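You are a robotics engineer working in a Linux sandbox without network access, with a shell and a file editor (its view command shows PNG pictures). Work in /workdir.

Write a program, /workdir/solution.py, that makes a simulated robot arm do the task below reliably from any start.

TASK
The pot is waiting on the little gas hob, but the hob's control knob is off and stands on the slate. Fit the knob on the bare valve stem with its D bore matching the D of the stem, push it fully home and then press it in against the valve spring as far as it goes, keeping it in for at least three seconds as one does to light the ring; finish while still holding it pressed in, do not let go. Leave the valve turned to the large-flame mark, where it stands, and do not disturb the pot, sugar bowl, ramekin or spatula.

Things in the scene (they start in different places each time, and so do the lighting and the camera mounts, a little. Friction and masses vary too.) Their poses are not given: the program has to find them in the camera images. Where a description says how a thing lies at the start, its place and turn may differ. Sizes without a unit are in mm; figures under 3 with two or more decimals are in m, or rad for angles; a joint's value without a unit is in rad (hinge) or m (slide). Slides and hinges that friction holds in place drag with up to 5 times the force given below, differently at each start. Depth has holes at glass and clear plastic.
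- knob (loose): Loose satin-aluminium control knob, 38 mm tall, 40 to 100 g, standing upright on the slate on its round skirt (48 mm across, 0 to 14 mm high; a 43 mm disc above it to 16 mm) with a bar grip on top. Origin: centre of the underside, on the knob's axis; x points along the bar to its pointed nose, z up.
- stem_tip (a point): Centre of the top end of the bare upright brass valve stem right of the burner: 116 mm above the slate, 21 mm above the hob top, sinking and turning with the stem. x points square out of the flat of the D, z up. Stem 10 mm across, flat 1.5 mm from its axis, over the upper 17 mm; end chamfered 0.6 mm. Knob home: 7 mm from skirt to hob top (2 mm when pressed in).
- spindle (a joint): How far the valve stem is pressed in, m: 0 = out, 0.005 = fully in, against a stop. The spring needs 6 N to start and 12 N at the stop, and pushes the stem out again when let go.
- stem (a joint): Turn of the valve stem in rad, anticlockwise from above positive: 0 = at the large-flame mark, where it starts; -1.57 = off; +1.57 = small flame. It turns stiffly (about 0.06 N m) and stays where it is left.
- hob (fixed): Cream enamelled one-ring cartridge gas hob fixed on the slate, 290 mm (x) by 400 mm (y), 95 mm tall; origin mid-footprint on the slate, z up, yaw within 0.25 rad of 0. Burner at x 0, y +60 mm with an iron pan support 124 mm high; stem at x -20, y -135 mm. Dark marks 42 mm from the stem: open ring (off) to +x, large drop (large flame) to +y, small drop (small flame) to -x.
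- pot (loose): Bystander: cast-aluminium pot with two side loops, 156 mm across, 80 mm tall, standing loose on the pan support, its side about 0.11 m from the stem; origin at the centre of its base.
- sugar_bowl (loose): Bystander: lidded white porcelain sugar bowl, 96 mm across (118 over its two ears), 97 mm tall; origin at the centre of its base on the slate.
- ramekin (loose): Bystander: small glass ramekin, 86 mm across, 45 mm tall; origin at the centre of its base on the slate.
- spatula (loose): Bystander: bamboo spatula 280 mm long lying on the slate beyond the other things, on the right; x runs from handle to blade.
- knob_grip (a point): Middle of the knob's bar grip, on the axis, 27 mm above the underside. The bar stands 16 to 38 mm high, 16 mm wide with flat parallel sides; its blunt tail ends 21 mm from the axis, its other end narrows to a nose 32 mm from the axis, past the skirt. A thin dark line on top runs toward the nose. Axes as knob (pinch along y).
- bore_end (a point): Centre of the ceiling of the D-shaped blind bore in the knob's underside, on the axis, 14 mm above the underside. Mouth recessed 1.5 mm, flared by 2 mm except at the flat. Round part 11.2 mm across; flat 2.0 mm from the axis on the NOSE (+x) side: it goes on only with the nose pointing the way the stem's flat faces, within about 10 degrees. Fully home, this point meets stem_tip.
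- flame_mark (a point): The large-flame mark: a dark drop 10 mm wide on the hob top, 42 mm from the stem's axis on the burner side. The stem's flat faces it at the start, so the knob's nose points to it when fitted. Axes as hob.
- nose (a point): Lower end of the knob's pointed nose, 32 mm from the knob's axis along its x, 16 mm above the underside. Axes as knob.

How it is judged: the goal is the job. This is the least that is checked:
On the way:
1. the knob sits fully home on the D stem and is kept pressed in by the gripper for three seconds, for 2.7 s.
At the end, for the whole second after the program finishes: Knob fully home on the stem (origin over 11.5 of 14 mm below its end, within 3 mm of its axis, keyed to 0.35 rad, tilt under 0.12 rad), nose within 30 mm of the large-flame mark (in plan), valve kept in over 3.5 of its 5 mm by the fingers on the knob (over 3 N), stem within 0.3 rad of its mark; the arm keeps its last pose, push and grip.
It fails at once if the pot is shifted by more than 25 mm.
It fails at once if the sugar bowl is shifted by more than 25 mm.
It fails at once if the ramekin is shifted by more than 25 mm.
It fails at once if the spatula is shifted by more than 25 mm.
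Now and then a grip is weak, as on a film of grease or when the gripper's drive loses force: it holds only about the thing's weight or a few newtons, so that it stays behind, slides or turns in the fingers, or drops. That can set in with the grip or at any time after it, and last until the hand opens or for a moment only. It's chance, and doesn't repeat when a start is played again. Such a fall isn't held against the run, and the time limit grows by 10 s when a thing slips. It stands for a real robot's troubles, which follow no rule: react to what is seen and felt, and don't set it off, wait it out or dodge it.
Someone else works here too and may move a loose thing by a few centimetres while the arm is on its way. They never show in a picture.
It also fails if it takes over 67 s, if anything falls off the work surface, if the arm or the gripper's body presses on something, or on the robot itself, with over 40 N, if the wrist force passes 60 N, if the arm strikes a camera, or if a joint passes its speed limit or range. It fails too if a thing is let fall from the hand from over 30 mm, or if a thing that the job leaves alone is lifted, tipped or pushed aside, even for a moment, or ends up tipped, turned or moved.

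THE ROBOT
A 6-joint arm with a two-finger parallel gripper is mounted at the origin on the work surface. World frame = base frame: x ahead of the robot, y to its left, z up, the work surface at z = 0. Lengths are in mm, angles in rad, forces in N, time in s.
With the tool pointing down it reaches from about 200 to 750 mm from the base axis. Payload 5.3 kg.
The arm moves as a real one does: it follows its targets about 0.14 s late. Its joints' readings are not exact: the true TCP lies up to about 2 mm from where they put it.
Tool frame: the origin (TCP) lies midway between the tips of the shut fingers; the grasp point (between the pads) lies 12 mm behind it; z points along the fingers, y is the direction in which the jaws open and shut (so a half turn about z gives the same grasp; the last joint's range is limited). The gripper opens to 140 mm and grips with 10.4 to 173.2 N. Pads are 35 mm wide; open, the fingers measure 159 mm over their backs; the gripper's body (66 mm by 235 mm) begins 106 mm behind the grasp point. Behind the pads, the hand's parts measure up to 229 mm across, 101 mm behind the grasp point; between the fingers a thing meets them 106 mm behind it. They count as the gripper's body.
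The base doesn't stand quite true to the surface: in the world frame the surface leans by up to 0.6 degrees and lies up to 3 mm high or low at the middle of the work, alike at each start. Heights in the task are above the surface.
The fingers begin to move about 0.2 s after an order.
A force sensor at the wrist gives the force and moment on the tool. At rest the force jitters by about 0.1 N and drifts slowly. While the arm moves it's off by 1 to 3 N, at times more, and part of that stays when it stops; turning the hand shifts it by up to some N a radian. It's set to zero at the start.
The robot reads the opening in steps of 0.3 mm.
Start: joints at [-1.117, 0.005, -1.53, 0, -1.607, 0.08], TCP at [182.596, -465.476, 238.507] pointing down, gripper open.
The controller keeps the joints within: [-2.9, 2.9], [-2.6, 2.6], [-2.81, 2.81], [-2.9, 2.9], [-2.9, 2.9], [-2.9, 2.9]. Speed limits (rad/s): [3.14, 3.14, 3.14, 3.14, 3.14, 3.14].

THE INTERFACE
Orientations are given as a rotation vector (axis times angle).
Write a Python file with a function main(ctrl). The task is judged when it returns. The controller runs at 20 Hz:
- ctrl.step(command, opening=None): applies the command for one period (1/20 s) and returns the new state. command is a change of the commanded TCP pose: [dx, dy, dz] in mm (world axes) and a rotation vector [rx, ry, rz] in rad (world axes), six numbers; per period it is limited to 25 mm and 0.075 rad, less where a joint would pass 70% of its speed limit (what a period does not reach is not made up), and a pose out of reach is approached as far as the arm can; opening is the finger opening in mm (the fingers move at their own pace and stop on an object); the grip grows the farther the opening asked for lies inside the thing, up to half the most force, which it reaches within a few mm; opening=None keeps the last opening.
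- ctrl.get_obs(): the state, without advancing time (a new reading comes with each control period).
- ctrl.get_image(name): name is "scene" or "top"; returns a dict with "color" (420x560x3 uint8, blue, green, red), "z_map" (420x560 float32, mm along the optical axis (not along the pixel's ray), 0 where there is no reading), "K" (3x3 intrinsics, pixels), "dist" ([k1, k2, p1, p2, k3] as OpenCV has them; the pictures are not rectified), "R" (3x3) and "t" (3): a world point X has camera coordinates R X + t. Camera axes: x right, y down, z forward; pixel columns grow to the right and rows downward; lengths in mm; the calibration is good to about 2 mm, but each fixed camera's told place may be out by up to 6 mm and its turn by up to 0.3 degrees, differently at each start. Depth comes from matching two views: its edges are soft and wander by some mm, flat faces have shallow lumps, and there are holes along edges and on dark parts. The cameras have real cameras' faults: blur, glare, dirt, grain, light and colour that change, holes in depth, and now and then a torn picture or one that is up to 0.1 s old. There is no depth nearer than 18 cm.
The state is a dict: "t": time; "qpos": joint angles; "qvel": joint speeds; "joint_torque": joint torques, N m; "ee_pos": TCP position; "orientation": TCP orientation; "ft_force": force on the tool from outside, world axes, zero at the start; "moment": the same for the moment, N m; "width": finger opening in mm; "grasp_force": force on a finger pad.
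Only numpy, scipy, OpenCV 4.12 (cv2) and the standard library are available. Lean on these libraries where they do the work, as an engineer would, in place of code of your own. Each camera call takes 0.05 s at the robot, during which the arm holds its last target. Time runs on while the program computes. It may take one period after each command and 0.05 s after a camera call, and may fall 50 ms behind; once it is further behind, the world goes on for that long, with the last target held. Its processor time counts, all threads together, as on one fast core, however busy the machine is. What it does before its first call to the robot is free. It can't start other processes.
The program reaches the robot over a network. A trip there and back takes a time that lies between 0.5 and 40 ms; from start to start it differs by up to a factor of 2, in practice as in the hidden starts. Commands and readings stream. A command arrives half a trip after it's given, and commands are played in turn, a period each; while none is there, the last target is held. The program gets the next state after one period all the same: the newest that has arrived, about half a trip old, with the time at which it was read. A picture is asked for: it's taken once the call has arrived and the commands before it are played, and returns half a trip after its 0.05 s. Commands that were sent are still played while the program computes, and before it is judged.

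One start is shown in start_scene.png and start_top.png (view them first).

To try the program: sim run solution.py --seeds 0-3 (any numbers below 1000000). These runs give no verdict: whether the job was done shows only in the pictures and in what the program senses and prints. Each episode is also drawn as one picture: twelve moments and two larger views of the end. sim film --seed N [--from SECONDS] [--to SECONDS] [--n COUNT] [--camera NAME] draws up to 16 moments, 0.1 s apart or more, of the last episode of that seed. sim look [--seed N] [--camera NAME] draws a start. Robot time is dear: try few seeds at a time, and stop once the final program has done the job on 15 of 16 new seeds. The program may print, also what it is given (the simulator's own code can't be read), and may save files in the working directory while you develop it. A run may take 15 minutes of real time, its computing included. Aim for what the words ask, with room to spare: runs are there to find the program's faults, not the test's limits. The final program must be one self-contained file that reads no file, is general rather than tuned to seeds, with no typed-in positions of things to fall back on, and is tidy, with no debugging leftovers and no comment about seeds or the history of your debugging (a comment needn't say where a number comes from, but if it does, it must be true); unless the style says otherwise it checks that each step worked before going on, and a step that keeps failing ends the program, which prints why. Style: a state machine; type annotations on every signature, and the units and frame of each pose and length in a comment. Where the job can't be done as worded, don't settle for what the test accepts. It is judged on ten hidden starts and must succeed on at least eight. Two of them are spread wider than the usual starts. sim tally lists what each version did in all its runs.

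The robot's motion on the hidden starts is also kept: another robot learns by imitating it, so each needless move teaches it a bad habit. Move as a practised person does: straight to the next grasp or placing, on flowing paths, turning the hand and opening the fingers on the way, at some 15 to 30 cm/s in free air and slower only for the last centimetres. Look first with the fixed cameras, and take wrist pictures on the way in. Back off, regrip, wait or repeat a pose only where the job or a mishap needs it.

View /workdir/start_scene.png

View /workdir/start_top.png

```bash
cd /workdir; ls -la; sim --help; sim run --help; sim look --help; sim film --help; python3 -V; nproc
```

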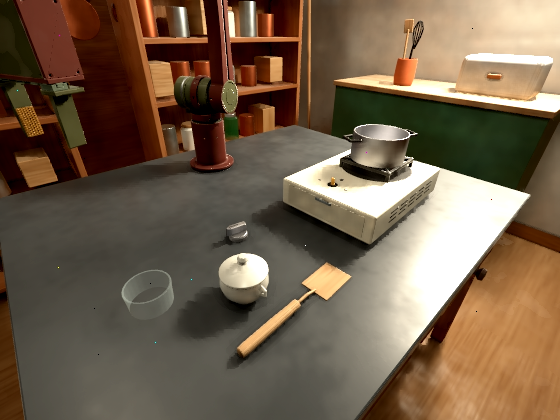

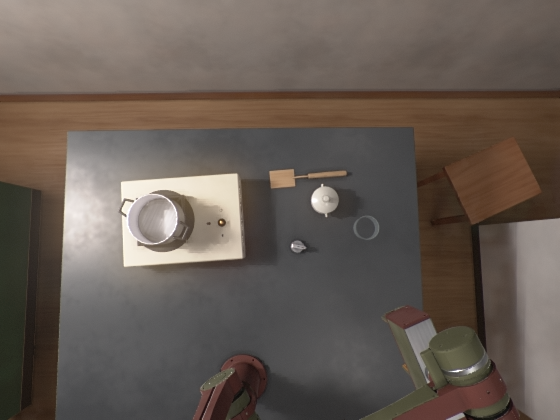

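```text
total 496
drwxr-xr-x  3 agent agent   4096 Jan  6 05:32 .
drwxr-xr-x 23 root  root    4096 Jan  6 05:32 ..
drwxr-xr-x  2 agent agent   4096 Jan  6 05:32 pics
-rw-r--r--  1 agent agent 251767 Jan  1  1970 start_scene.png
-rw-r--r--  1 agent agent 240265 Jan  1  1970 start_top.png
usage: sim [-h] {run,look,film,tally} ...

positional arguments:
  {run,look,film,tally}

options:
  -h, --help            show this help message and exit
usage: sim run [-h] [--seeds SEEDS] [--film] program

positional arguments:
  program

options:
  -h, --help     show this help message and exit
  --seeds SEEDS
  --film
usage: sim look [-h] [--seed SEED] [--camera CAMERA]

options:
  -h, --help       show this help message and exit
  --seed SEED
  --camera CAMERA
usage: sim film [-h] [--seed SEED] [--from START] [--to STOP] [--n N]
                [--camera CAMERA]

options:
  -h, --help       show this help message and exit
  --seed SEED
  --from START
  --to STOP
  --n N
  --camera CAMERA
Python 3.13.15
4
```

```bash
cd /workdir; mkdir -p d; cat > cap.py <<'E'
import numpy as np, pickle, time, os, glob
def main(ctrl):
    o=ctrl.get_obs(); print(o)
    out={'obs':o,'scene':[],'top':[]}
    for i in range(6):
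        for n in ('scene','top'):
            out[n].append(ctrl.get_image(n))
    print(ctrl.get_obs()['t'])
    for n in ('scene','top'):
        im=out[n][0]; print(n,im['K'],im['dist'],im['R'],-im['R'].T@im['t'], list(im.keys()))
    k=len(glob.glob('/workdir/d/cap*.pkl'))
    pickle.dump(out,open(f'/workdir/d/cap{k}.pkl','wb'))
E
sim run cap.py --seeds 0; ls d pics; sim tally
```

```text
seed 0: ran (2.38 s)
  peaks (forces smoothed over 0.04 s; joint_speed as a share of its limit): {'wrist_N': 0.07, 'joint_speed': 0.0}
  printed:
    {'t': 0.0, 'qpos': array([-1.11680858e+00,  5.59816104e-03, -1.53022992e+00,  1.68849428e-04,
           -1.60669559e+00,  8.01749023e-02]), 'qvel': array([ 0.00155908, -0.00103508, -0.0025698 , -0.00133786, -0.00326574,
           -0.00036656]), 'joint_torque': array([-1.66149482e-02, -2.87669323e+01,  2.83381435e+01, -1.68984200e+00,
           -6.28541295e-02,  2.06291889e-02]), 'ee_pos': array([ 182.54277497, -465.21146978,  238.03710481]), 'orientation': array([-2.59504377e+00,  1.76961358e+00,  1.13882067e-03]), 'ft_force': array([0., 0., 0.]), 'moment': array([-2.87995252e-05, -4.05218520e-04,  2.45120897e-04]), 'grasp_force': 0.0, 'width': 140.238}
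    1.0667
    scene [[290.65555556   0.         279.5       ]
     [  0.         290.65555556 209.5       ]
     [  0.           0.           1.        ]] [ 0.001  -0.0002  0.      0.      0.    ] [[ 0.68088655  0.73238515  0.00234337]
     [ 0.40635329 -0.37511421 -0.83316645]
     [-0.60931971  0.56824407 -0.55301734]] [ 962.05191715 -519.88295991  458.81986409] ['color', 'z_map', 'K', 'dist', 'R', 't']
    top [[343.6125    0.      283.945  ]
     [  0.      343.0525  212.02875]
     [  0.        0.        1.     ]] [-5.397e-02  6.045e-02 -7.000e-05  4.300e-04 -1.970e-02] [[-0.00738035 -0.99993256  0.00896655]
     [-0.9936302   0.00632492 -0.11251231]
     [ 0.11244801 -0.00973982 -0.99360987]] [ 438.46335735 -142.39515722 1229.99271329] ['color', 'z_map', 'K', 'dist', 'R', 't']
1 run
d:
cap0.pkl

pics:
version 1, cap.py: 1 runs, on seeds 0; peak wrist force 0 N, highest fall 0 mm, largest shift of a thing to be left alone 0 mm
The program as it stands hasn't run.
```

```bash
cd /workdir; sim run cap.py --seeds 1-7 | grep -A12 -E "^ +1\.[0-9]+$" | grep -E "\]\] \[" ; ls d pics; cat > v.py <<'E'
import pickle,cv2,numpy as np
rows=[]
for k in range(8):
    d=pickle.load(open(f'd/cap{k}.pkl','rb'))
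    rows.append(np.hstack([d['scene'][0]['color'],d['top'][0]['color']]))
cv2.imwrite('a.png',np.vstack([np.hstack(rows[i:i+2]) for i in range(0,8,2)]))
E
python3 v.py
```

View /workdir/a.png

```text
     [  0.           0.           1.        ]] [ 0.001  -0.0002  0.      0.      0.    ] [[ 0.70333478  0.71080766  0.00852398]
     [-0.61230199  0.61186913 -0.50070194]] [ 965.1174994  -541.56569444  420.61748941] ['color', 'z_map', 'K', 'dist', 'R', 't']
     [  0.        0.        1.     ]] [-5.397e-02  6.045e-02 -7.000e-05  4.300e-04 -1.970e-02] [[-0.02007204 -0.99979123  0.0038232 ]
     [ 0.12181264 -0.00624099 -0.99253349]] [ 420.80835093 -131.67537201 1250.85235864] ['color', 'z_map', 'K', 'dist', 'R', 't']
     [  0.           0.           1.        ]] [ 0.001  -0.0002  0.      0.      0.    ] [[ 0.67550196  0.73733699 -0.00559156]
     [-0.62019946  0.56405372 -0.5451569 ]] [ 980.67545949 -529.25709157  446.06159566] ['color', 'z_map', 'K', 'dist', 'R', 't']
     [  0.        0.        1.     ]] [-5.397e-02  6.045e-02 -7.000e-05  4.300e-04 -1.970e-02] [[ 0.02339644 -0.99972568 -0.0010807 ]
     [ 0.0870652   0.00311446 -0.99619775]] [ 445.22264084 -131.47401918 1257.24453573] ['color', 'z_map', 'K', 'dist', 'R', 't']
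     [  0.           0.           1.        ]] [ 0.001  -0.0002  0.      0.      0.    ] [[ 0.69312991  0.7206094   0.01711788]
     [-0.60581875  0.59525622 -0.52787658]] [ 968.48352415 -532.18657798  444.82499426] ['color', 'z_map', 'K', 'dist', 'R', 't']
     [  0.        0.        1.     ]] [-5.397e-02  6.045e-02 -7.000e-05  4.300e-04 -1.970e-02] [[-0.01631652 -0.99957567  0.02412968]
     [ 0.10771382 -0.02574968 -0.99384842]] [ 430.82521598 -119.89510548 1241.90208079] ['color', 'z_map', 'K', 'dist', 'R', 't']
     [  0.           0.           1.        ]] [ 0.001  -0.0002  0.      0.      0.    ] [[ 0.69454601  0.71943809  0.00383117]
     [-0.60703782  0.58887626 -0.53360082]] [ 963.76723822 -525.73373834  451.41390884] ['color', 'z_map', 'K', 'dist', 'R', 't']
     [  0.        0.        1.     ]] [-5.397e-02  6.045e-02 -7.000e-05  4.300e-04 -1.970e-02] [[ 0.01266309 -0.99987102  0.00987835]
     [ 0.09630039 -0.00861372 -0.99531505]] [ 457.97337767 -145.87466889 1244.68657598] ['color', 'z_map', 'K', 'dist', 'R', 't']
d:
cap0.pkl
cap1.pkl
cap2.pkl
cap3.pkl
cap4.pkl
cap5.pkl
cap6.pkl
cap7.pkl

pics:
```

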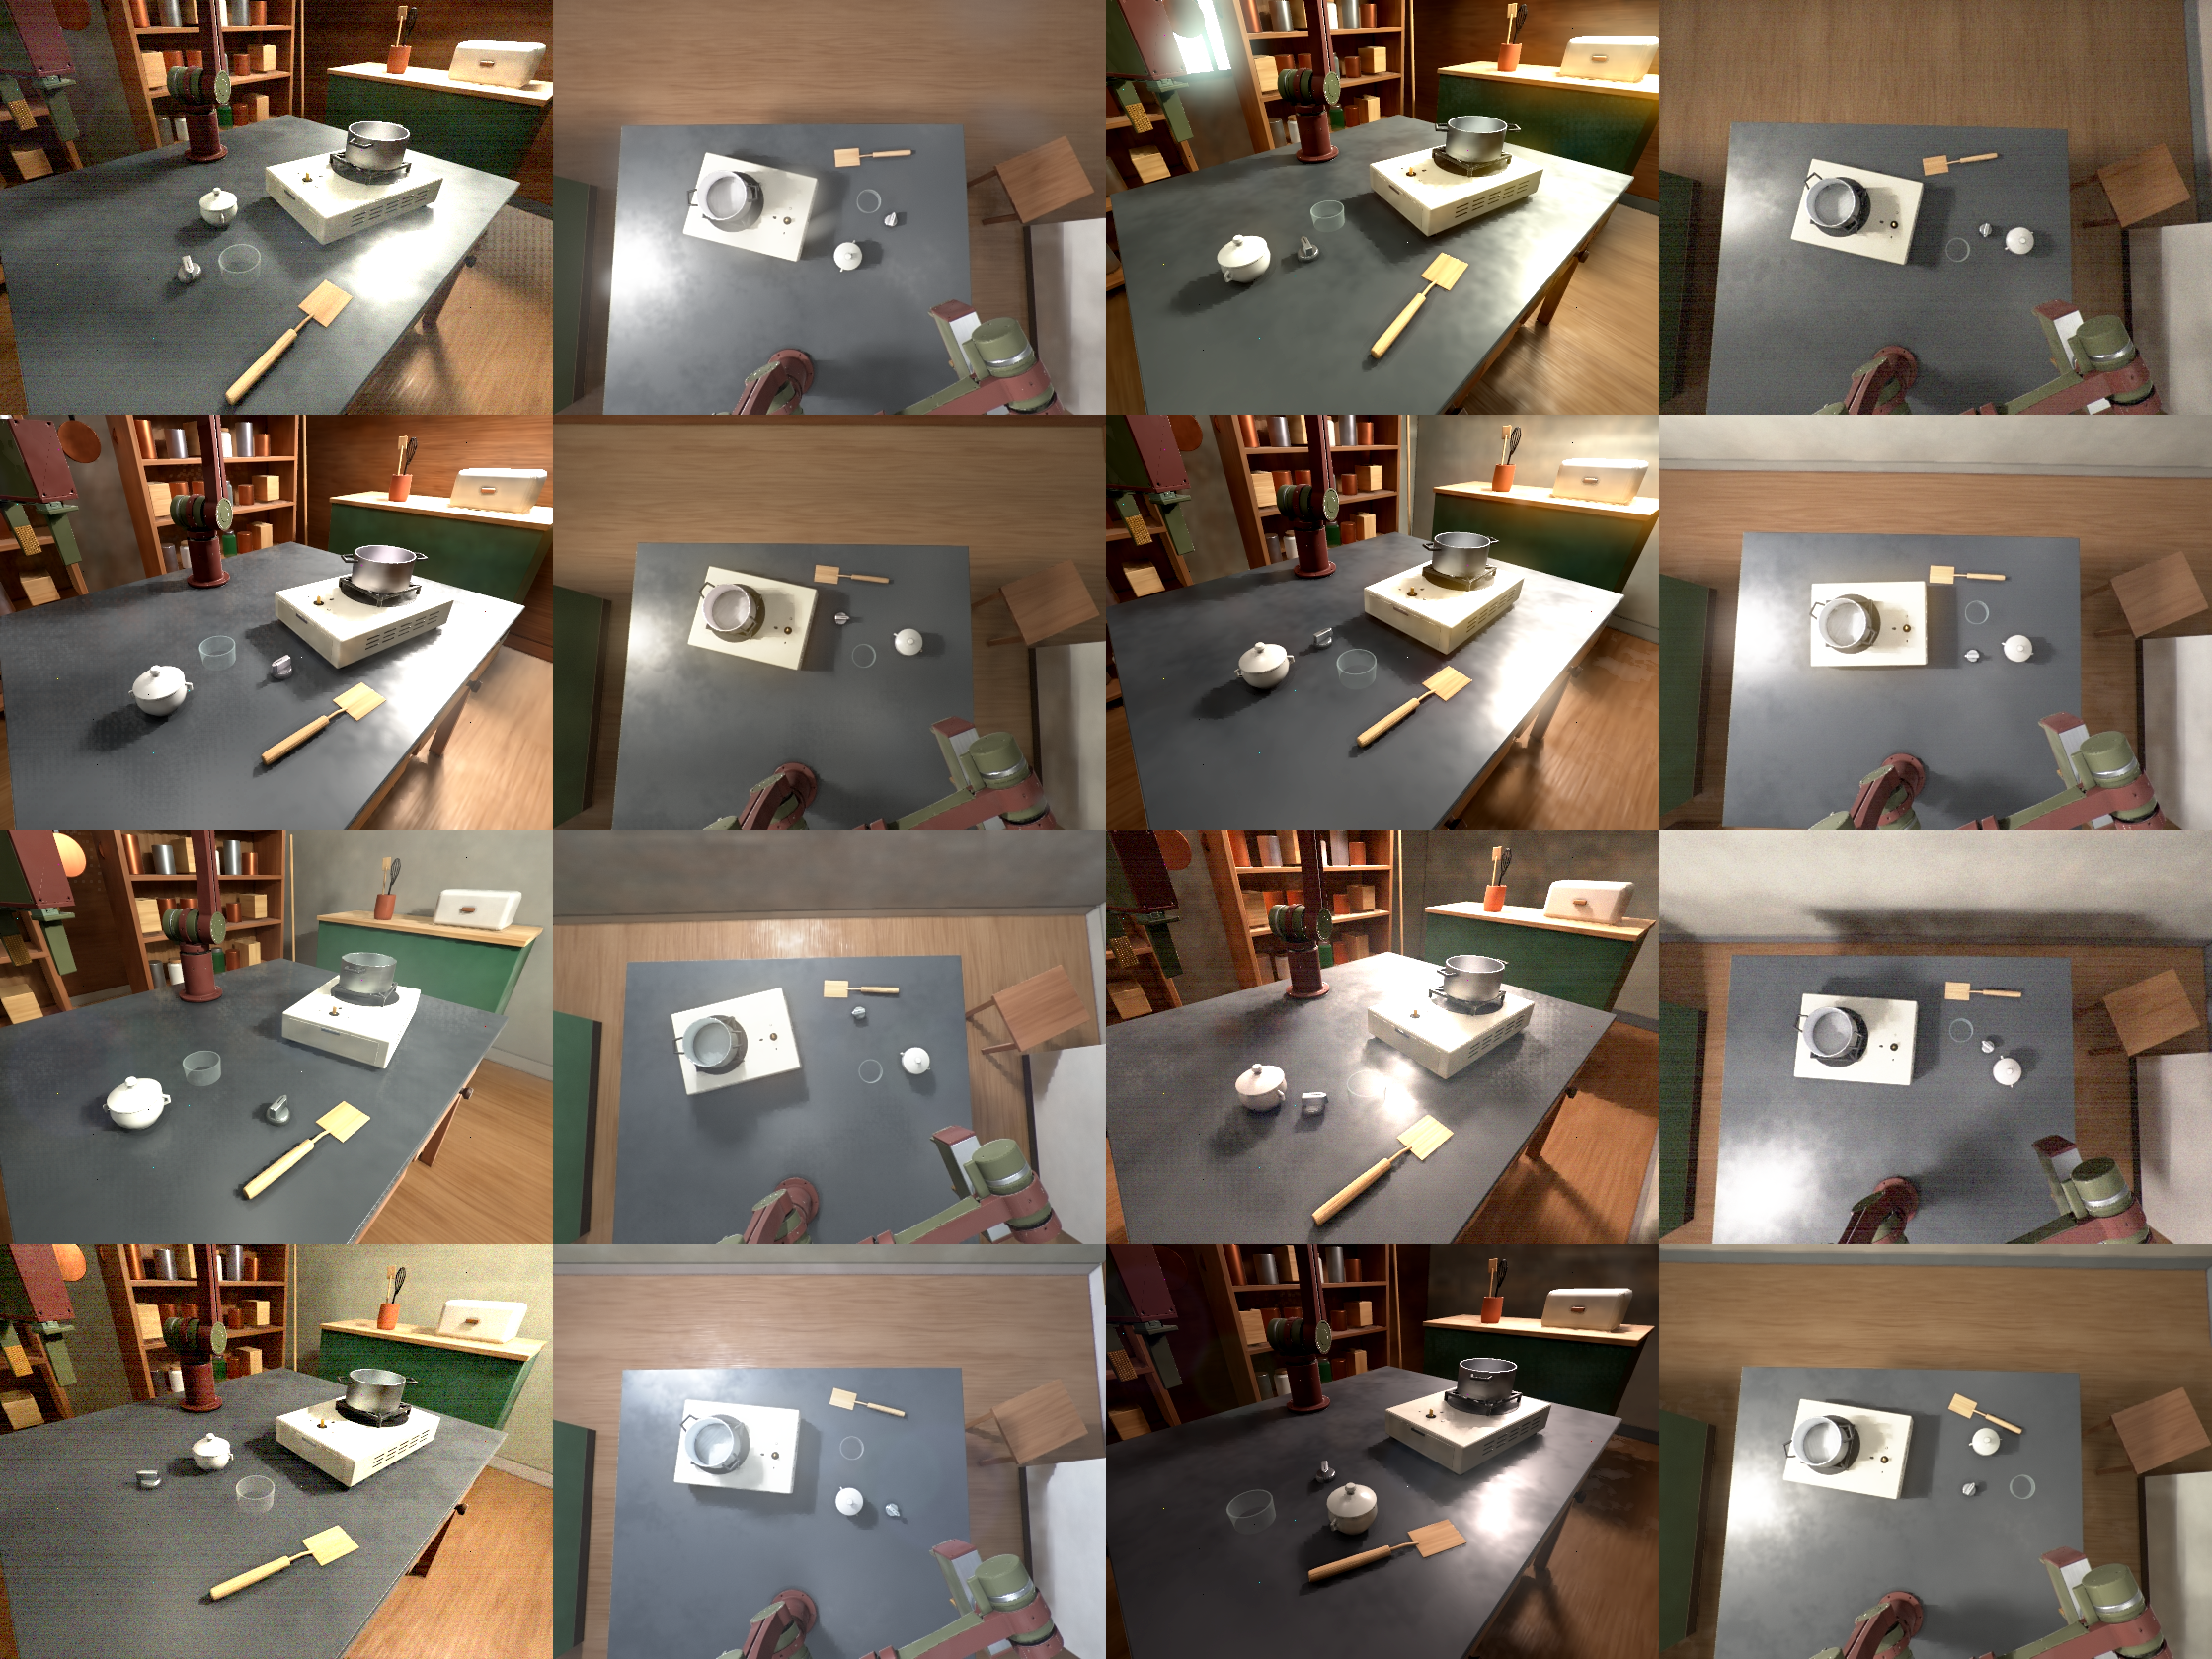

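```bash
cd /workdir; cat > u.py <<'E'
import pickle,cv2,numpy as np
def load(k): return pickle.load(open(f'/workdir/d/cap{k}.pkl','rb'))
def cloud(im,z=None):
    z=im['z_map'] if z is None else z
    v,u=np.mgrid[:420,:560]
    n=cv2.undistortPoints(np.stack([u,v],-1).reshape(-1,1,2).astype(np.float64),im['K'],np.array(im['dist'])).reshape(420,560,2)
    P=np.dstack([n*z[...,None],z])
    return (P-im['t'])@im['R']
def proj(im,X):
    return cv2.projectPoints(np.asarray(X,float).reshape(-1,3),cv2.Rodrigues(im['R'])[0],im['t'],im['K'],np.array(im['dist']))[0].reshape(-1,2)
def back(im,uv,h):
    n=cv2.undistortPoints(np.array(uv,float).reshape(-1,1,2),im['K'],np.array(im['dist'])).reshape(2)
    d=im['R'].T@np.r_[n,1]; c=-im['R'].T@im['t']
    return c+d*(h-c[2])/d[2]
s=2240/2212
KN=[(891,219),(1985,230),(841,618),(1971,656),(859,1013),(1987,1046),(892,1510),(1969,1489)]
KN=[((x*s)%560,(y*s)%420) for x,y in KN]
ST=[(787,220),(1893,225),(788,630),(1906,628),(774,1037),(1893,1047),(775,1455),(1885,1459)]
ST=[((x*s)%560,(y*s)%420) for x,y in ST]
E
cat > v.py <<'E'
from u import *
for nm,PT,h,lo,hi in (('a',KN,20,-10,50),('b',ST,105,85,125)):
  rows=[]
  for k in range(8):
    d=load(k); X=back(d['top'][0],PT[k],h); print(X)
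    r=[]
    for n in ('top','scene'):
        u,v=np.round(proj(d[n][0],X)[0]).astype(int); w=20
        sl=np.s_[v-w:v+w,u-w:u+w]
        c=np.mean([i['color'] for i in d[n]],0).astype(np.uint8)
        zs=np.array([i['z_map'] for i in d[n]]); zm=zs.sum(0)/np.maximum((zs>0).sum(0),1)
        def dv(z):
            H=cloud(d[n][0],z)[...,2]
            a=cv2.applyColorMap(np.clip((H-lo)/(hi-lo)*255,0,255).astype(np.uint8),cv2.COLORMAP_TURBO); a[z==0]=0; return a
        for a in (d[n][0]['color'],c,dv(d[n][0]['z_map']),dv(zm)):
            r.append(cv2.resize(a[sl],None,fx=6,fy=6,interpolation=cv2.INTER_NEAREST))
    rows.append(np.hstack(r))
  cv2.imwrite(nm+'.png',np.vstack(rows))
E
python3 v.py
```

View /workdir/a.png

View /workdir/b.png

```text
[ 539.28378964 -360.66662615   20.        ]
[ 505.13580777 -322.24690938   20.        ]
[ 599.96650299 -161.4122798    20.        ]
[ 439.63709452 -245.11005875   20.        ]
[ 666.42557037 -235.86901294   20.        ]
[ 552.8227921  -329.46278243   20.        ]
[ 356.86774323 -358.25448107   20.        ]
[ 446.44961758 -238.43751844   20.        ]
[531.16368516   1.10632255 105.        ]
[511.99098994   5.20666531 105.        ]
[544.28542604  20.21860841 105.        ]
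[530.01123818 -14.40309387 105.        ]
[571.86340465  63.40859302 105.        ]
[5.38606011e+02 8.65737552e-02 1.05000000e+02]
[552.08581372  47.0749782  105.        ]
[536.36945963  52.01349487 105.        ]
```

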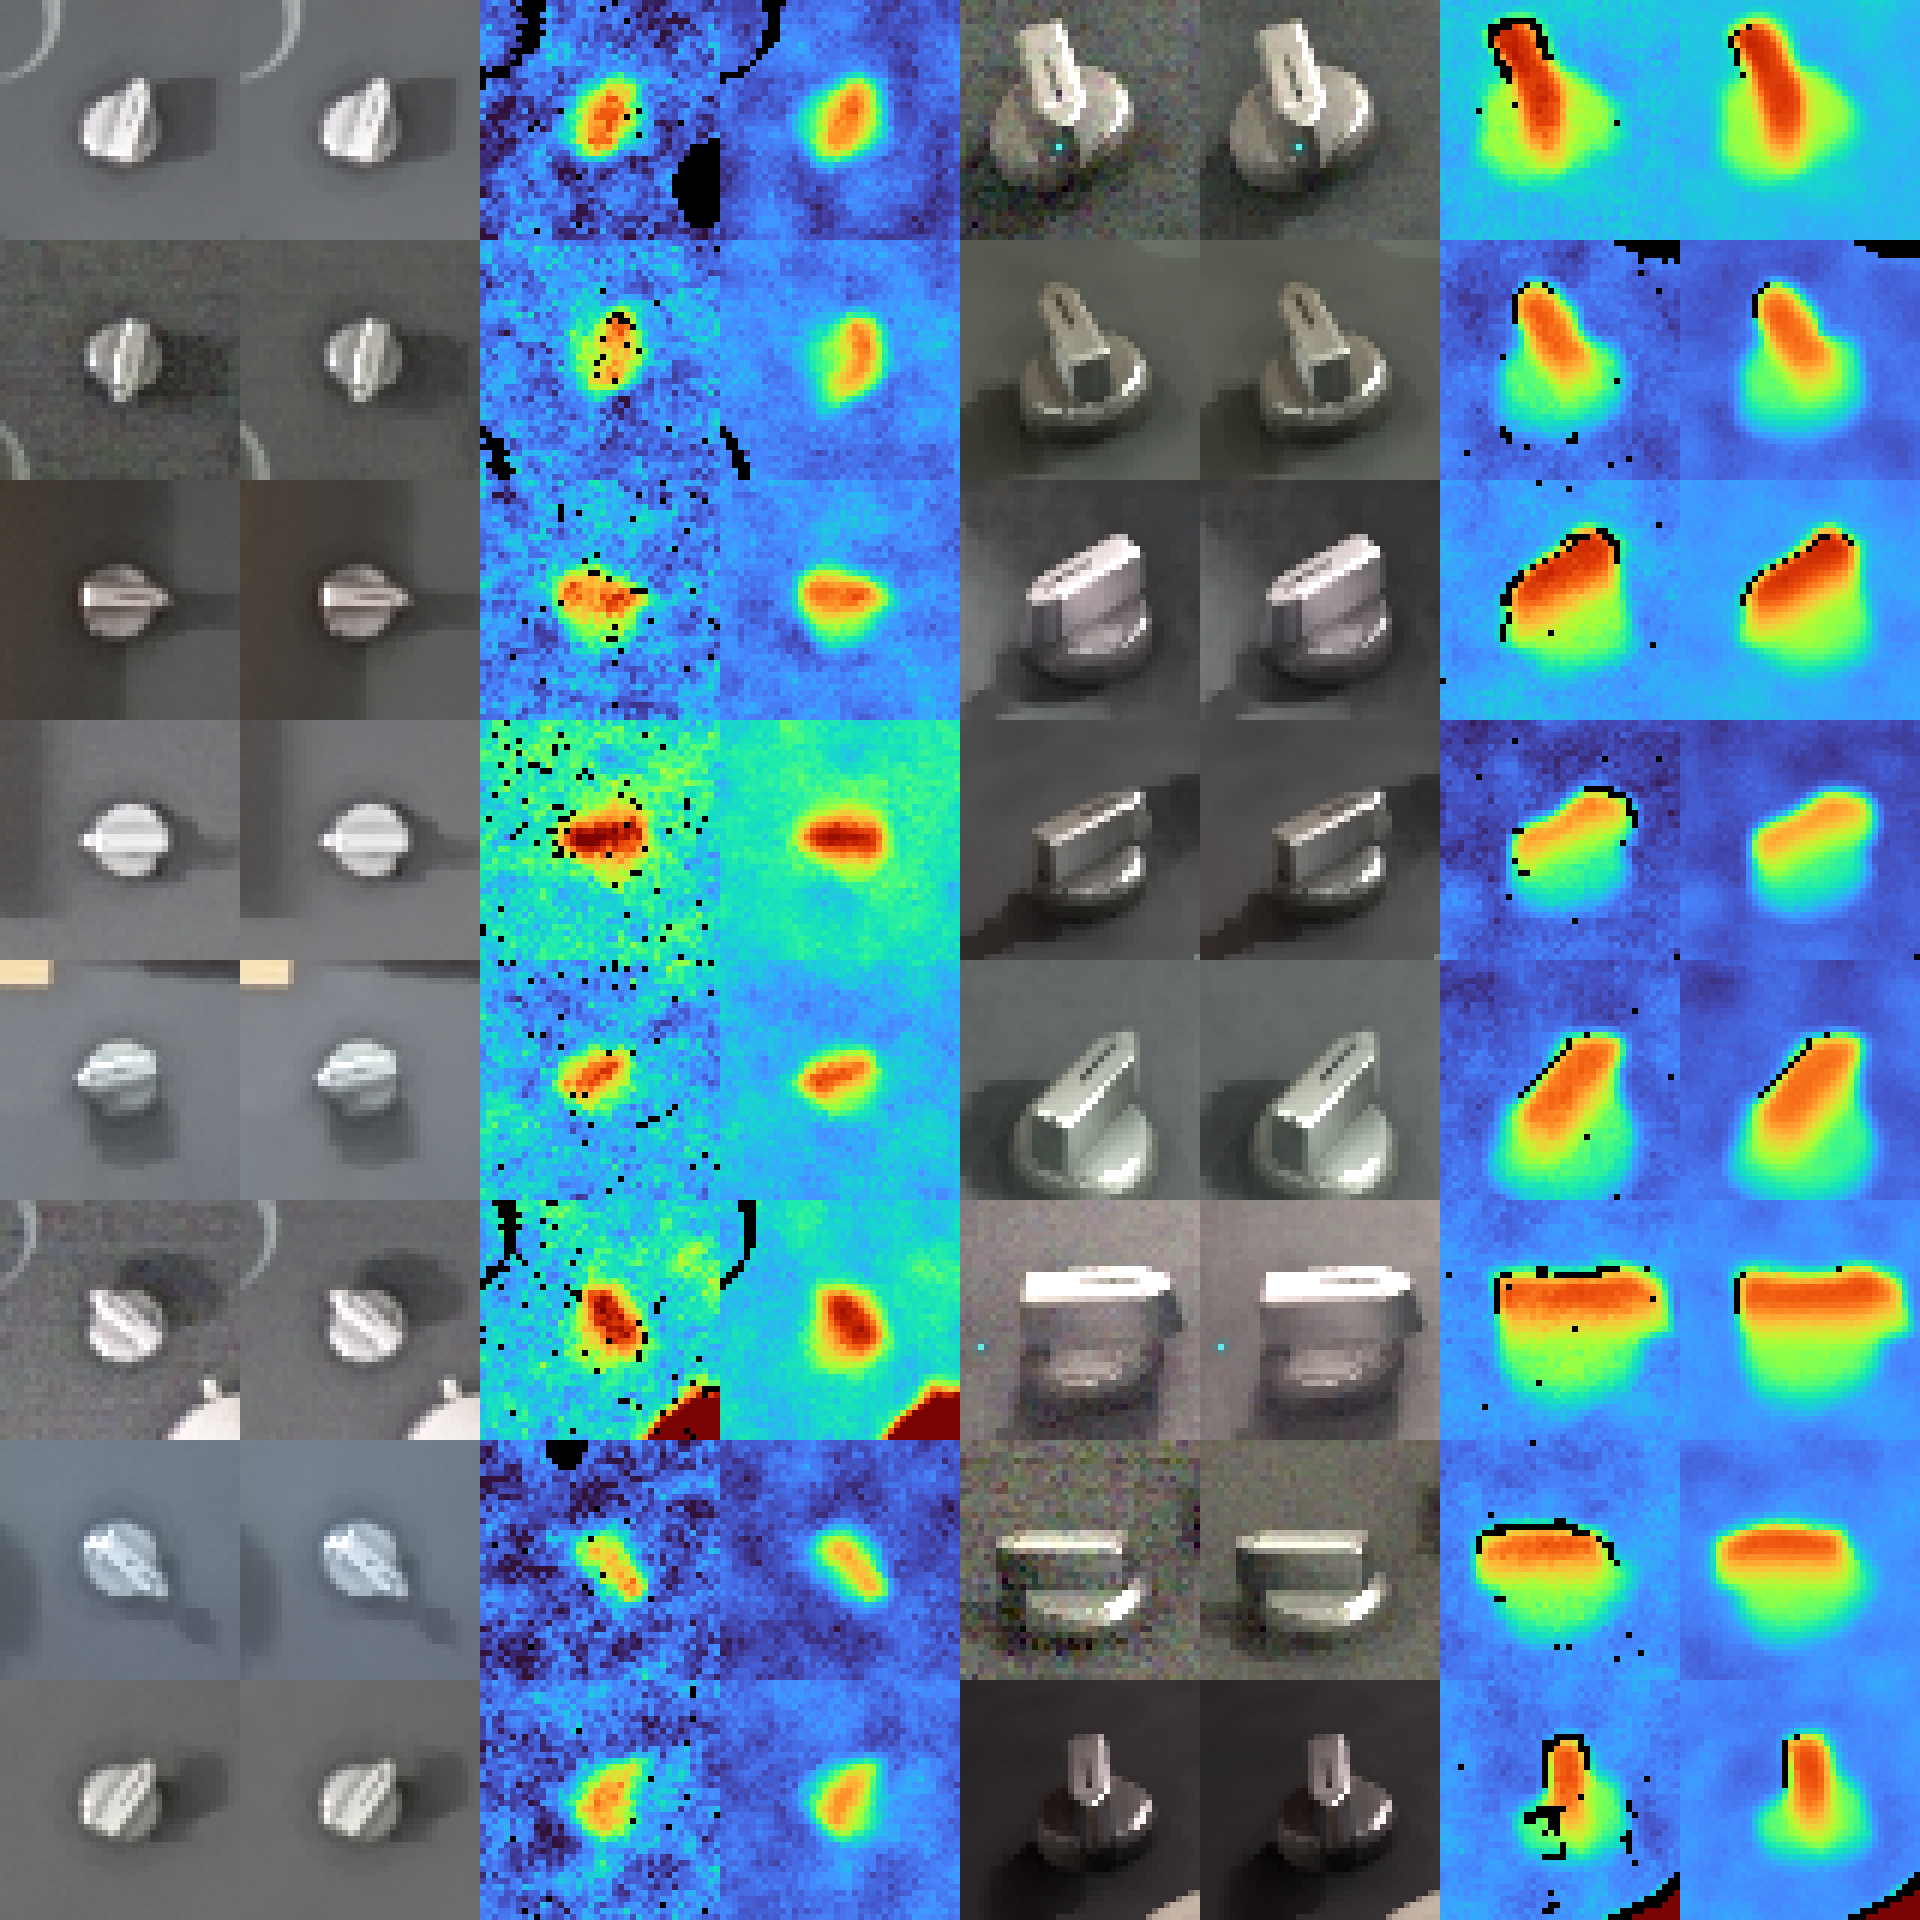

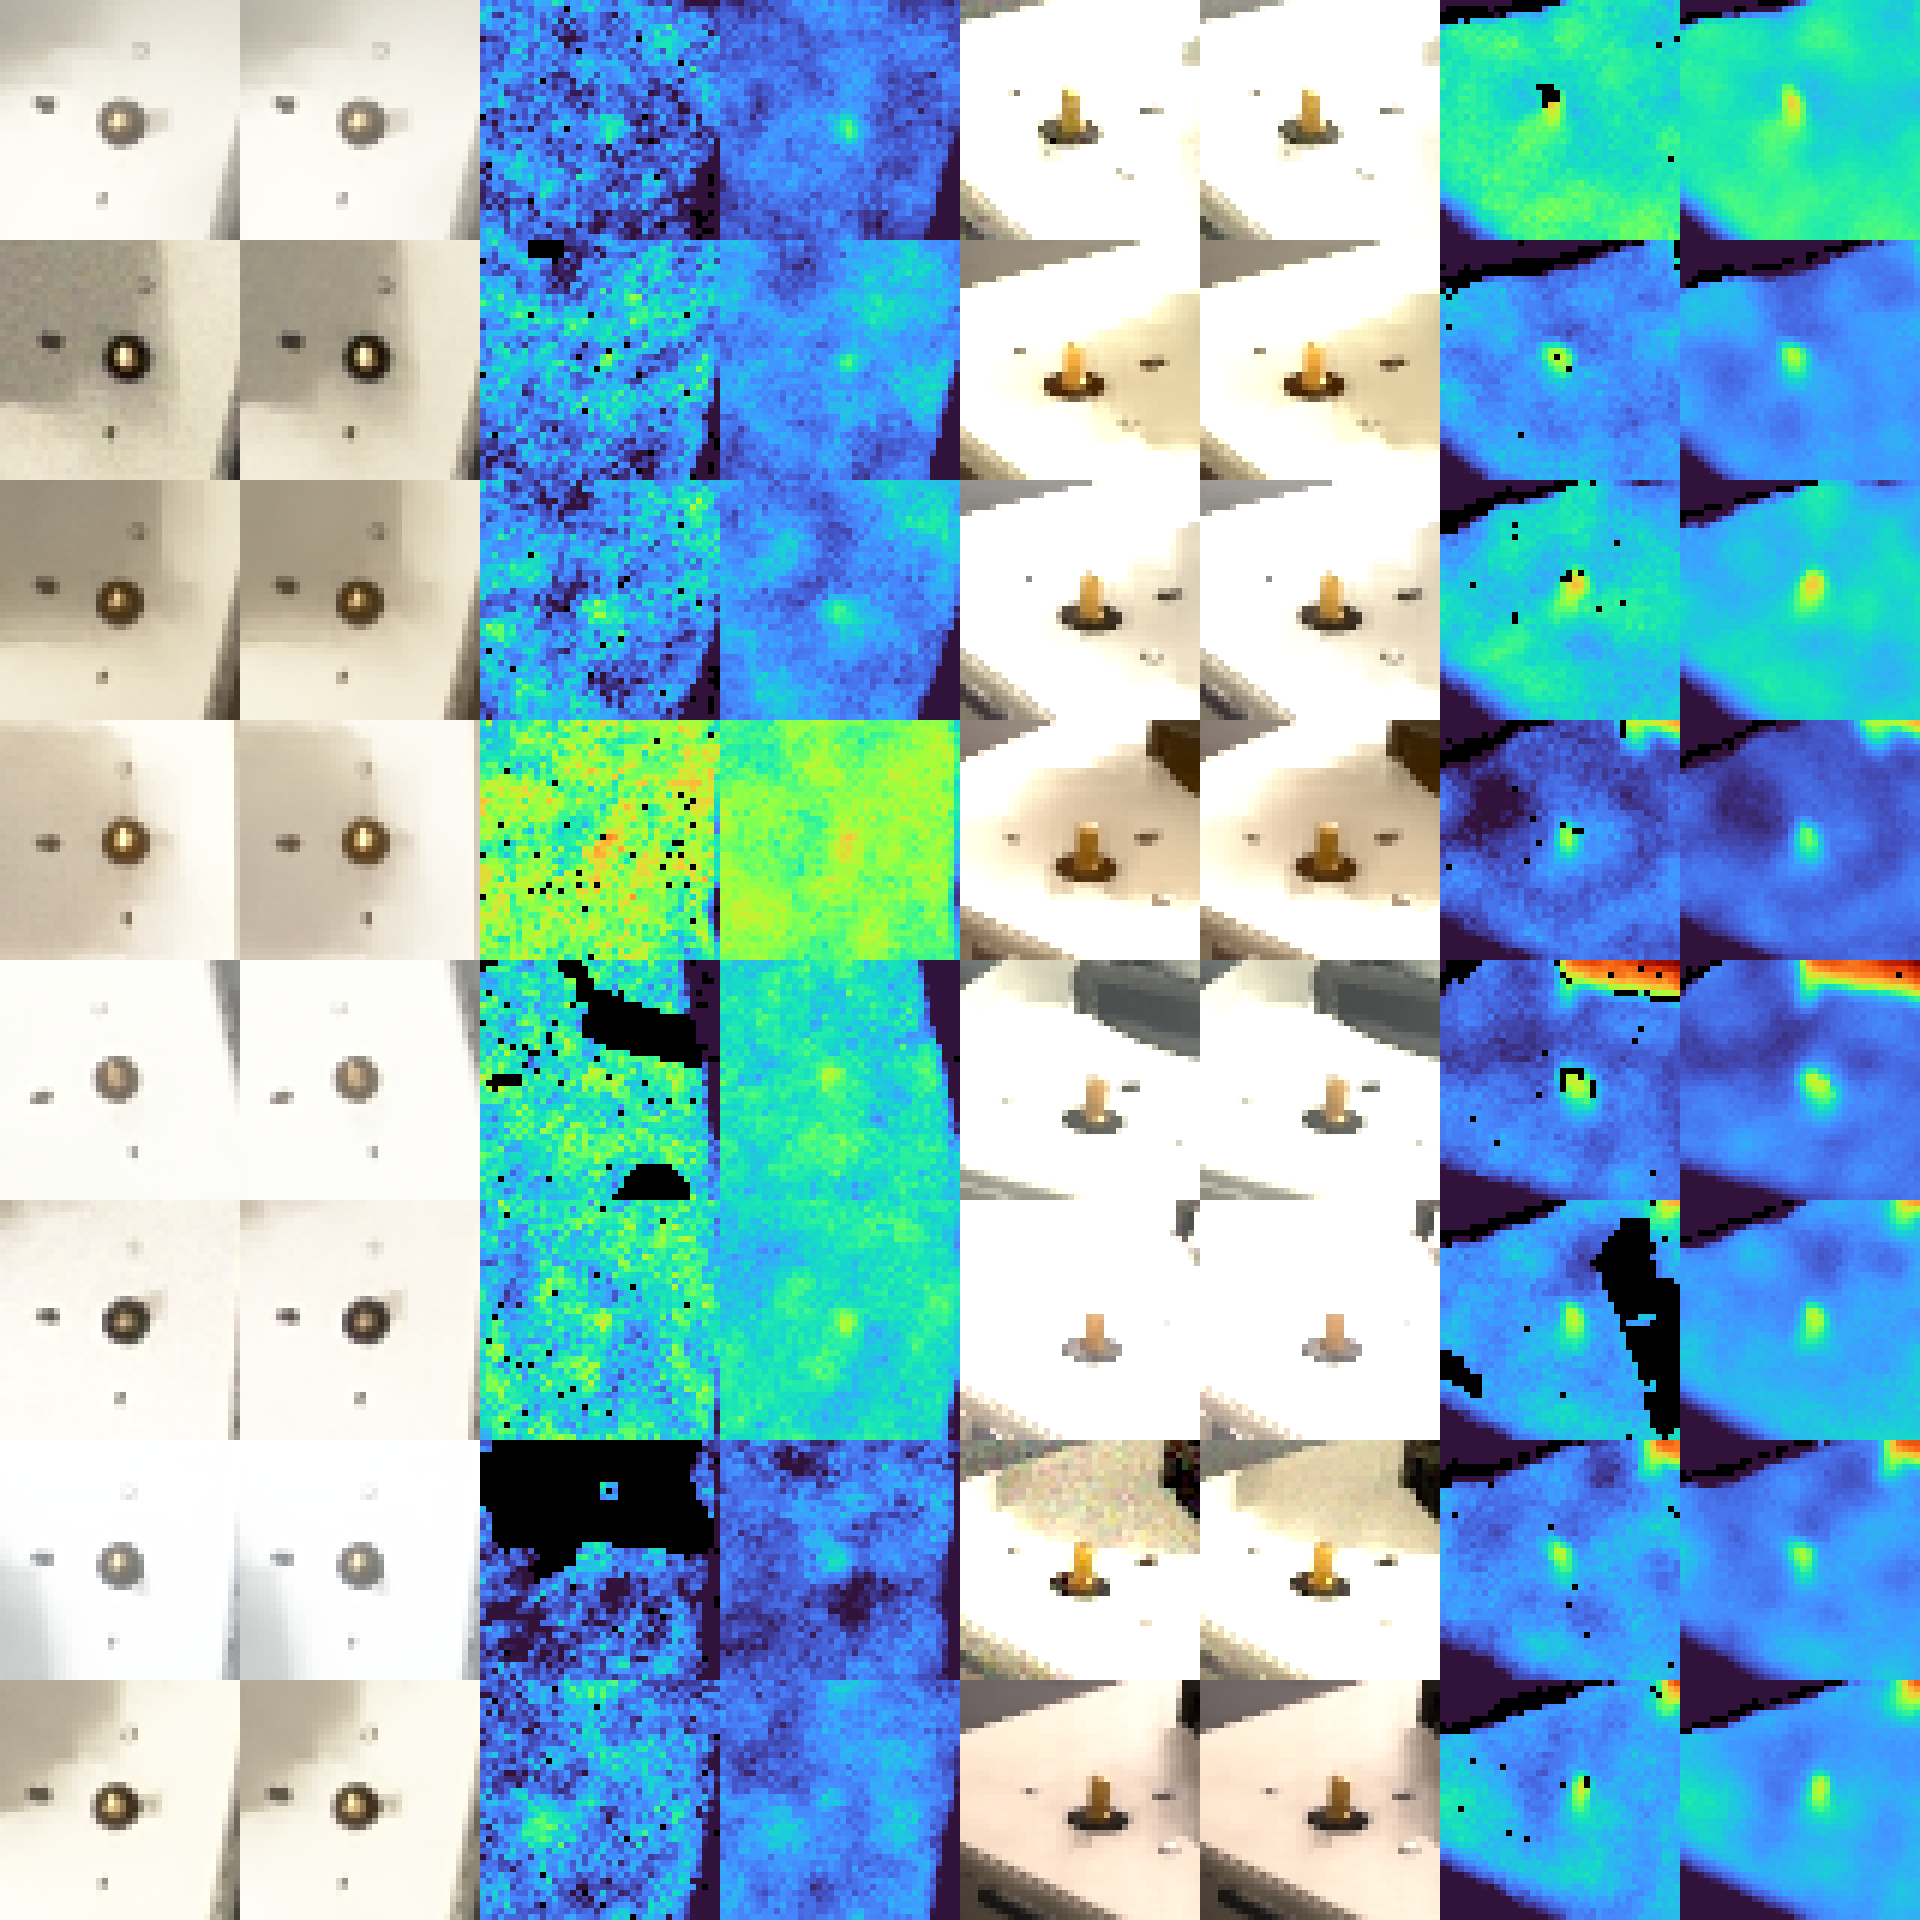

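```bash
cd /workdir; cat > v.py <<'E'
from u import *
rows=[]
np.set_printoptions(precision=2,suppress=True)
for k in range(8):
    d=load(k); r=[]
    for n in ('top','scene'):
        zs=np.array([i['z_map'] for i in d[n]]); zm=zs.sum(0)/np.maximum((zs>0).sum(0),1)
        P=cloud(d[n][0],zm)
        m=(zm>0)&(P[...,0]>150)&(P[...,0]<780)&(P[...,1]>-500)&(P[...,1]<400)&(abs(P[...,2])<30)
        Q=P[m]; A=np.c_[Q[:,0]-500,Q[:,1]+150,np.ones(len(Q))]; w=np.ones(len(Q),bool)
        for it in range(5):
            c=np.linalg.lstsq(A[w],Q[w,2],rcond=None)[0]; e=Q[:,2]-A@c; w=abs(e)<2.5*e[w].std()
        H=P[...,2]-(c[0]*(P[...,0]-500)+c[1]*(P[...,1]+150)+c[2])
        hm=(abs(H-95)<10)&(P[...,0]>350)&(P[...,0]<780)&(P[...,1]>-100)&(P[...,1]<400)
        print(k,n,np.degrees(c[:2]),c[2].round(1),e[w].std().round(2),np.median(H[hm]).round(1))
        a=cv2.applyColorMap(np.clip((H+10)/50*255,0,255).astype(np.uint8),cv2.COLORMAP_TURBO); a[zm==0]=0; r.append(a)
    rows.append(np.hstack(r))
cv2.imwrite('a.png',np.vstack([np.hstack(rows[i:i+2]) for i in range(0,8,2)]))
E
python3 v.py
```

View /workdir/a.png

```text
0 top [ 0.36 -0.32] -4.9 1.95 95.2
0 scene [ 0.17 -0.19] 4.0 1.04 95.1
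1 top [ 0.58 -0.35] -0.8 2.01 94.8
1 scene [ 0.44 -0.07] -2.4 1.0 94.6
2 top [ 0.41 -0.39] -0.2 2.12 93.9
2 scene [ 0.27 -0.33] 2.2 0.99 94.9
3 top [ 0.44 -0.58] 9.7 2.02 94.6
3 scene [ 0.52 -0.49] -4.1 1.0 94.8
4 top [ 0.32 -0.08] 3.9 2.01 94.1
4 scene [ 0.46 -0.23] -4.2 0.99 94.9
5 top [ 0.48 -0.67] 5.4 2.01 94.3
5 scene [ 0.53 -0.37] -0.5 0.99 94.7
6 top [ 0.43 -0.33] -3.9 1.99 94.4
6 scene [ 0.27 -0.49] -0.5 0.97 94.5
7 top [ 0.68 -0.43] -1.6 1.96 94.7
7 scene [ 0.23 -0.33] 0.5 0.99 94.5
```

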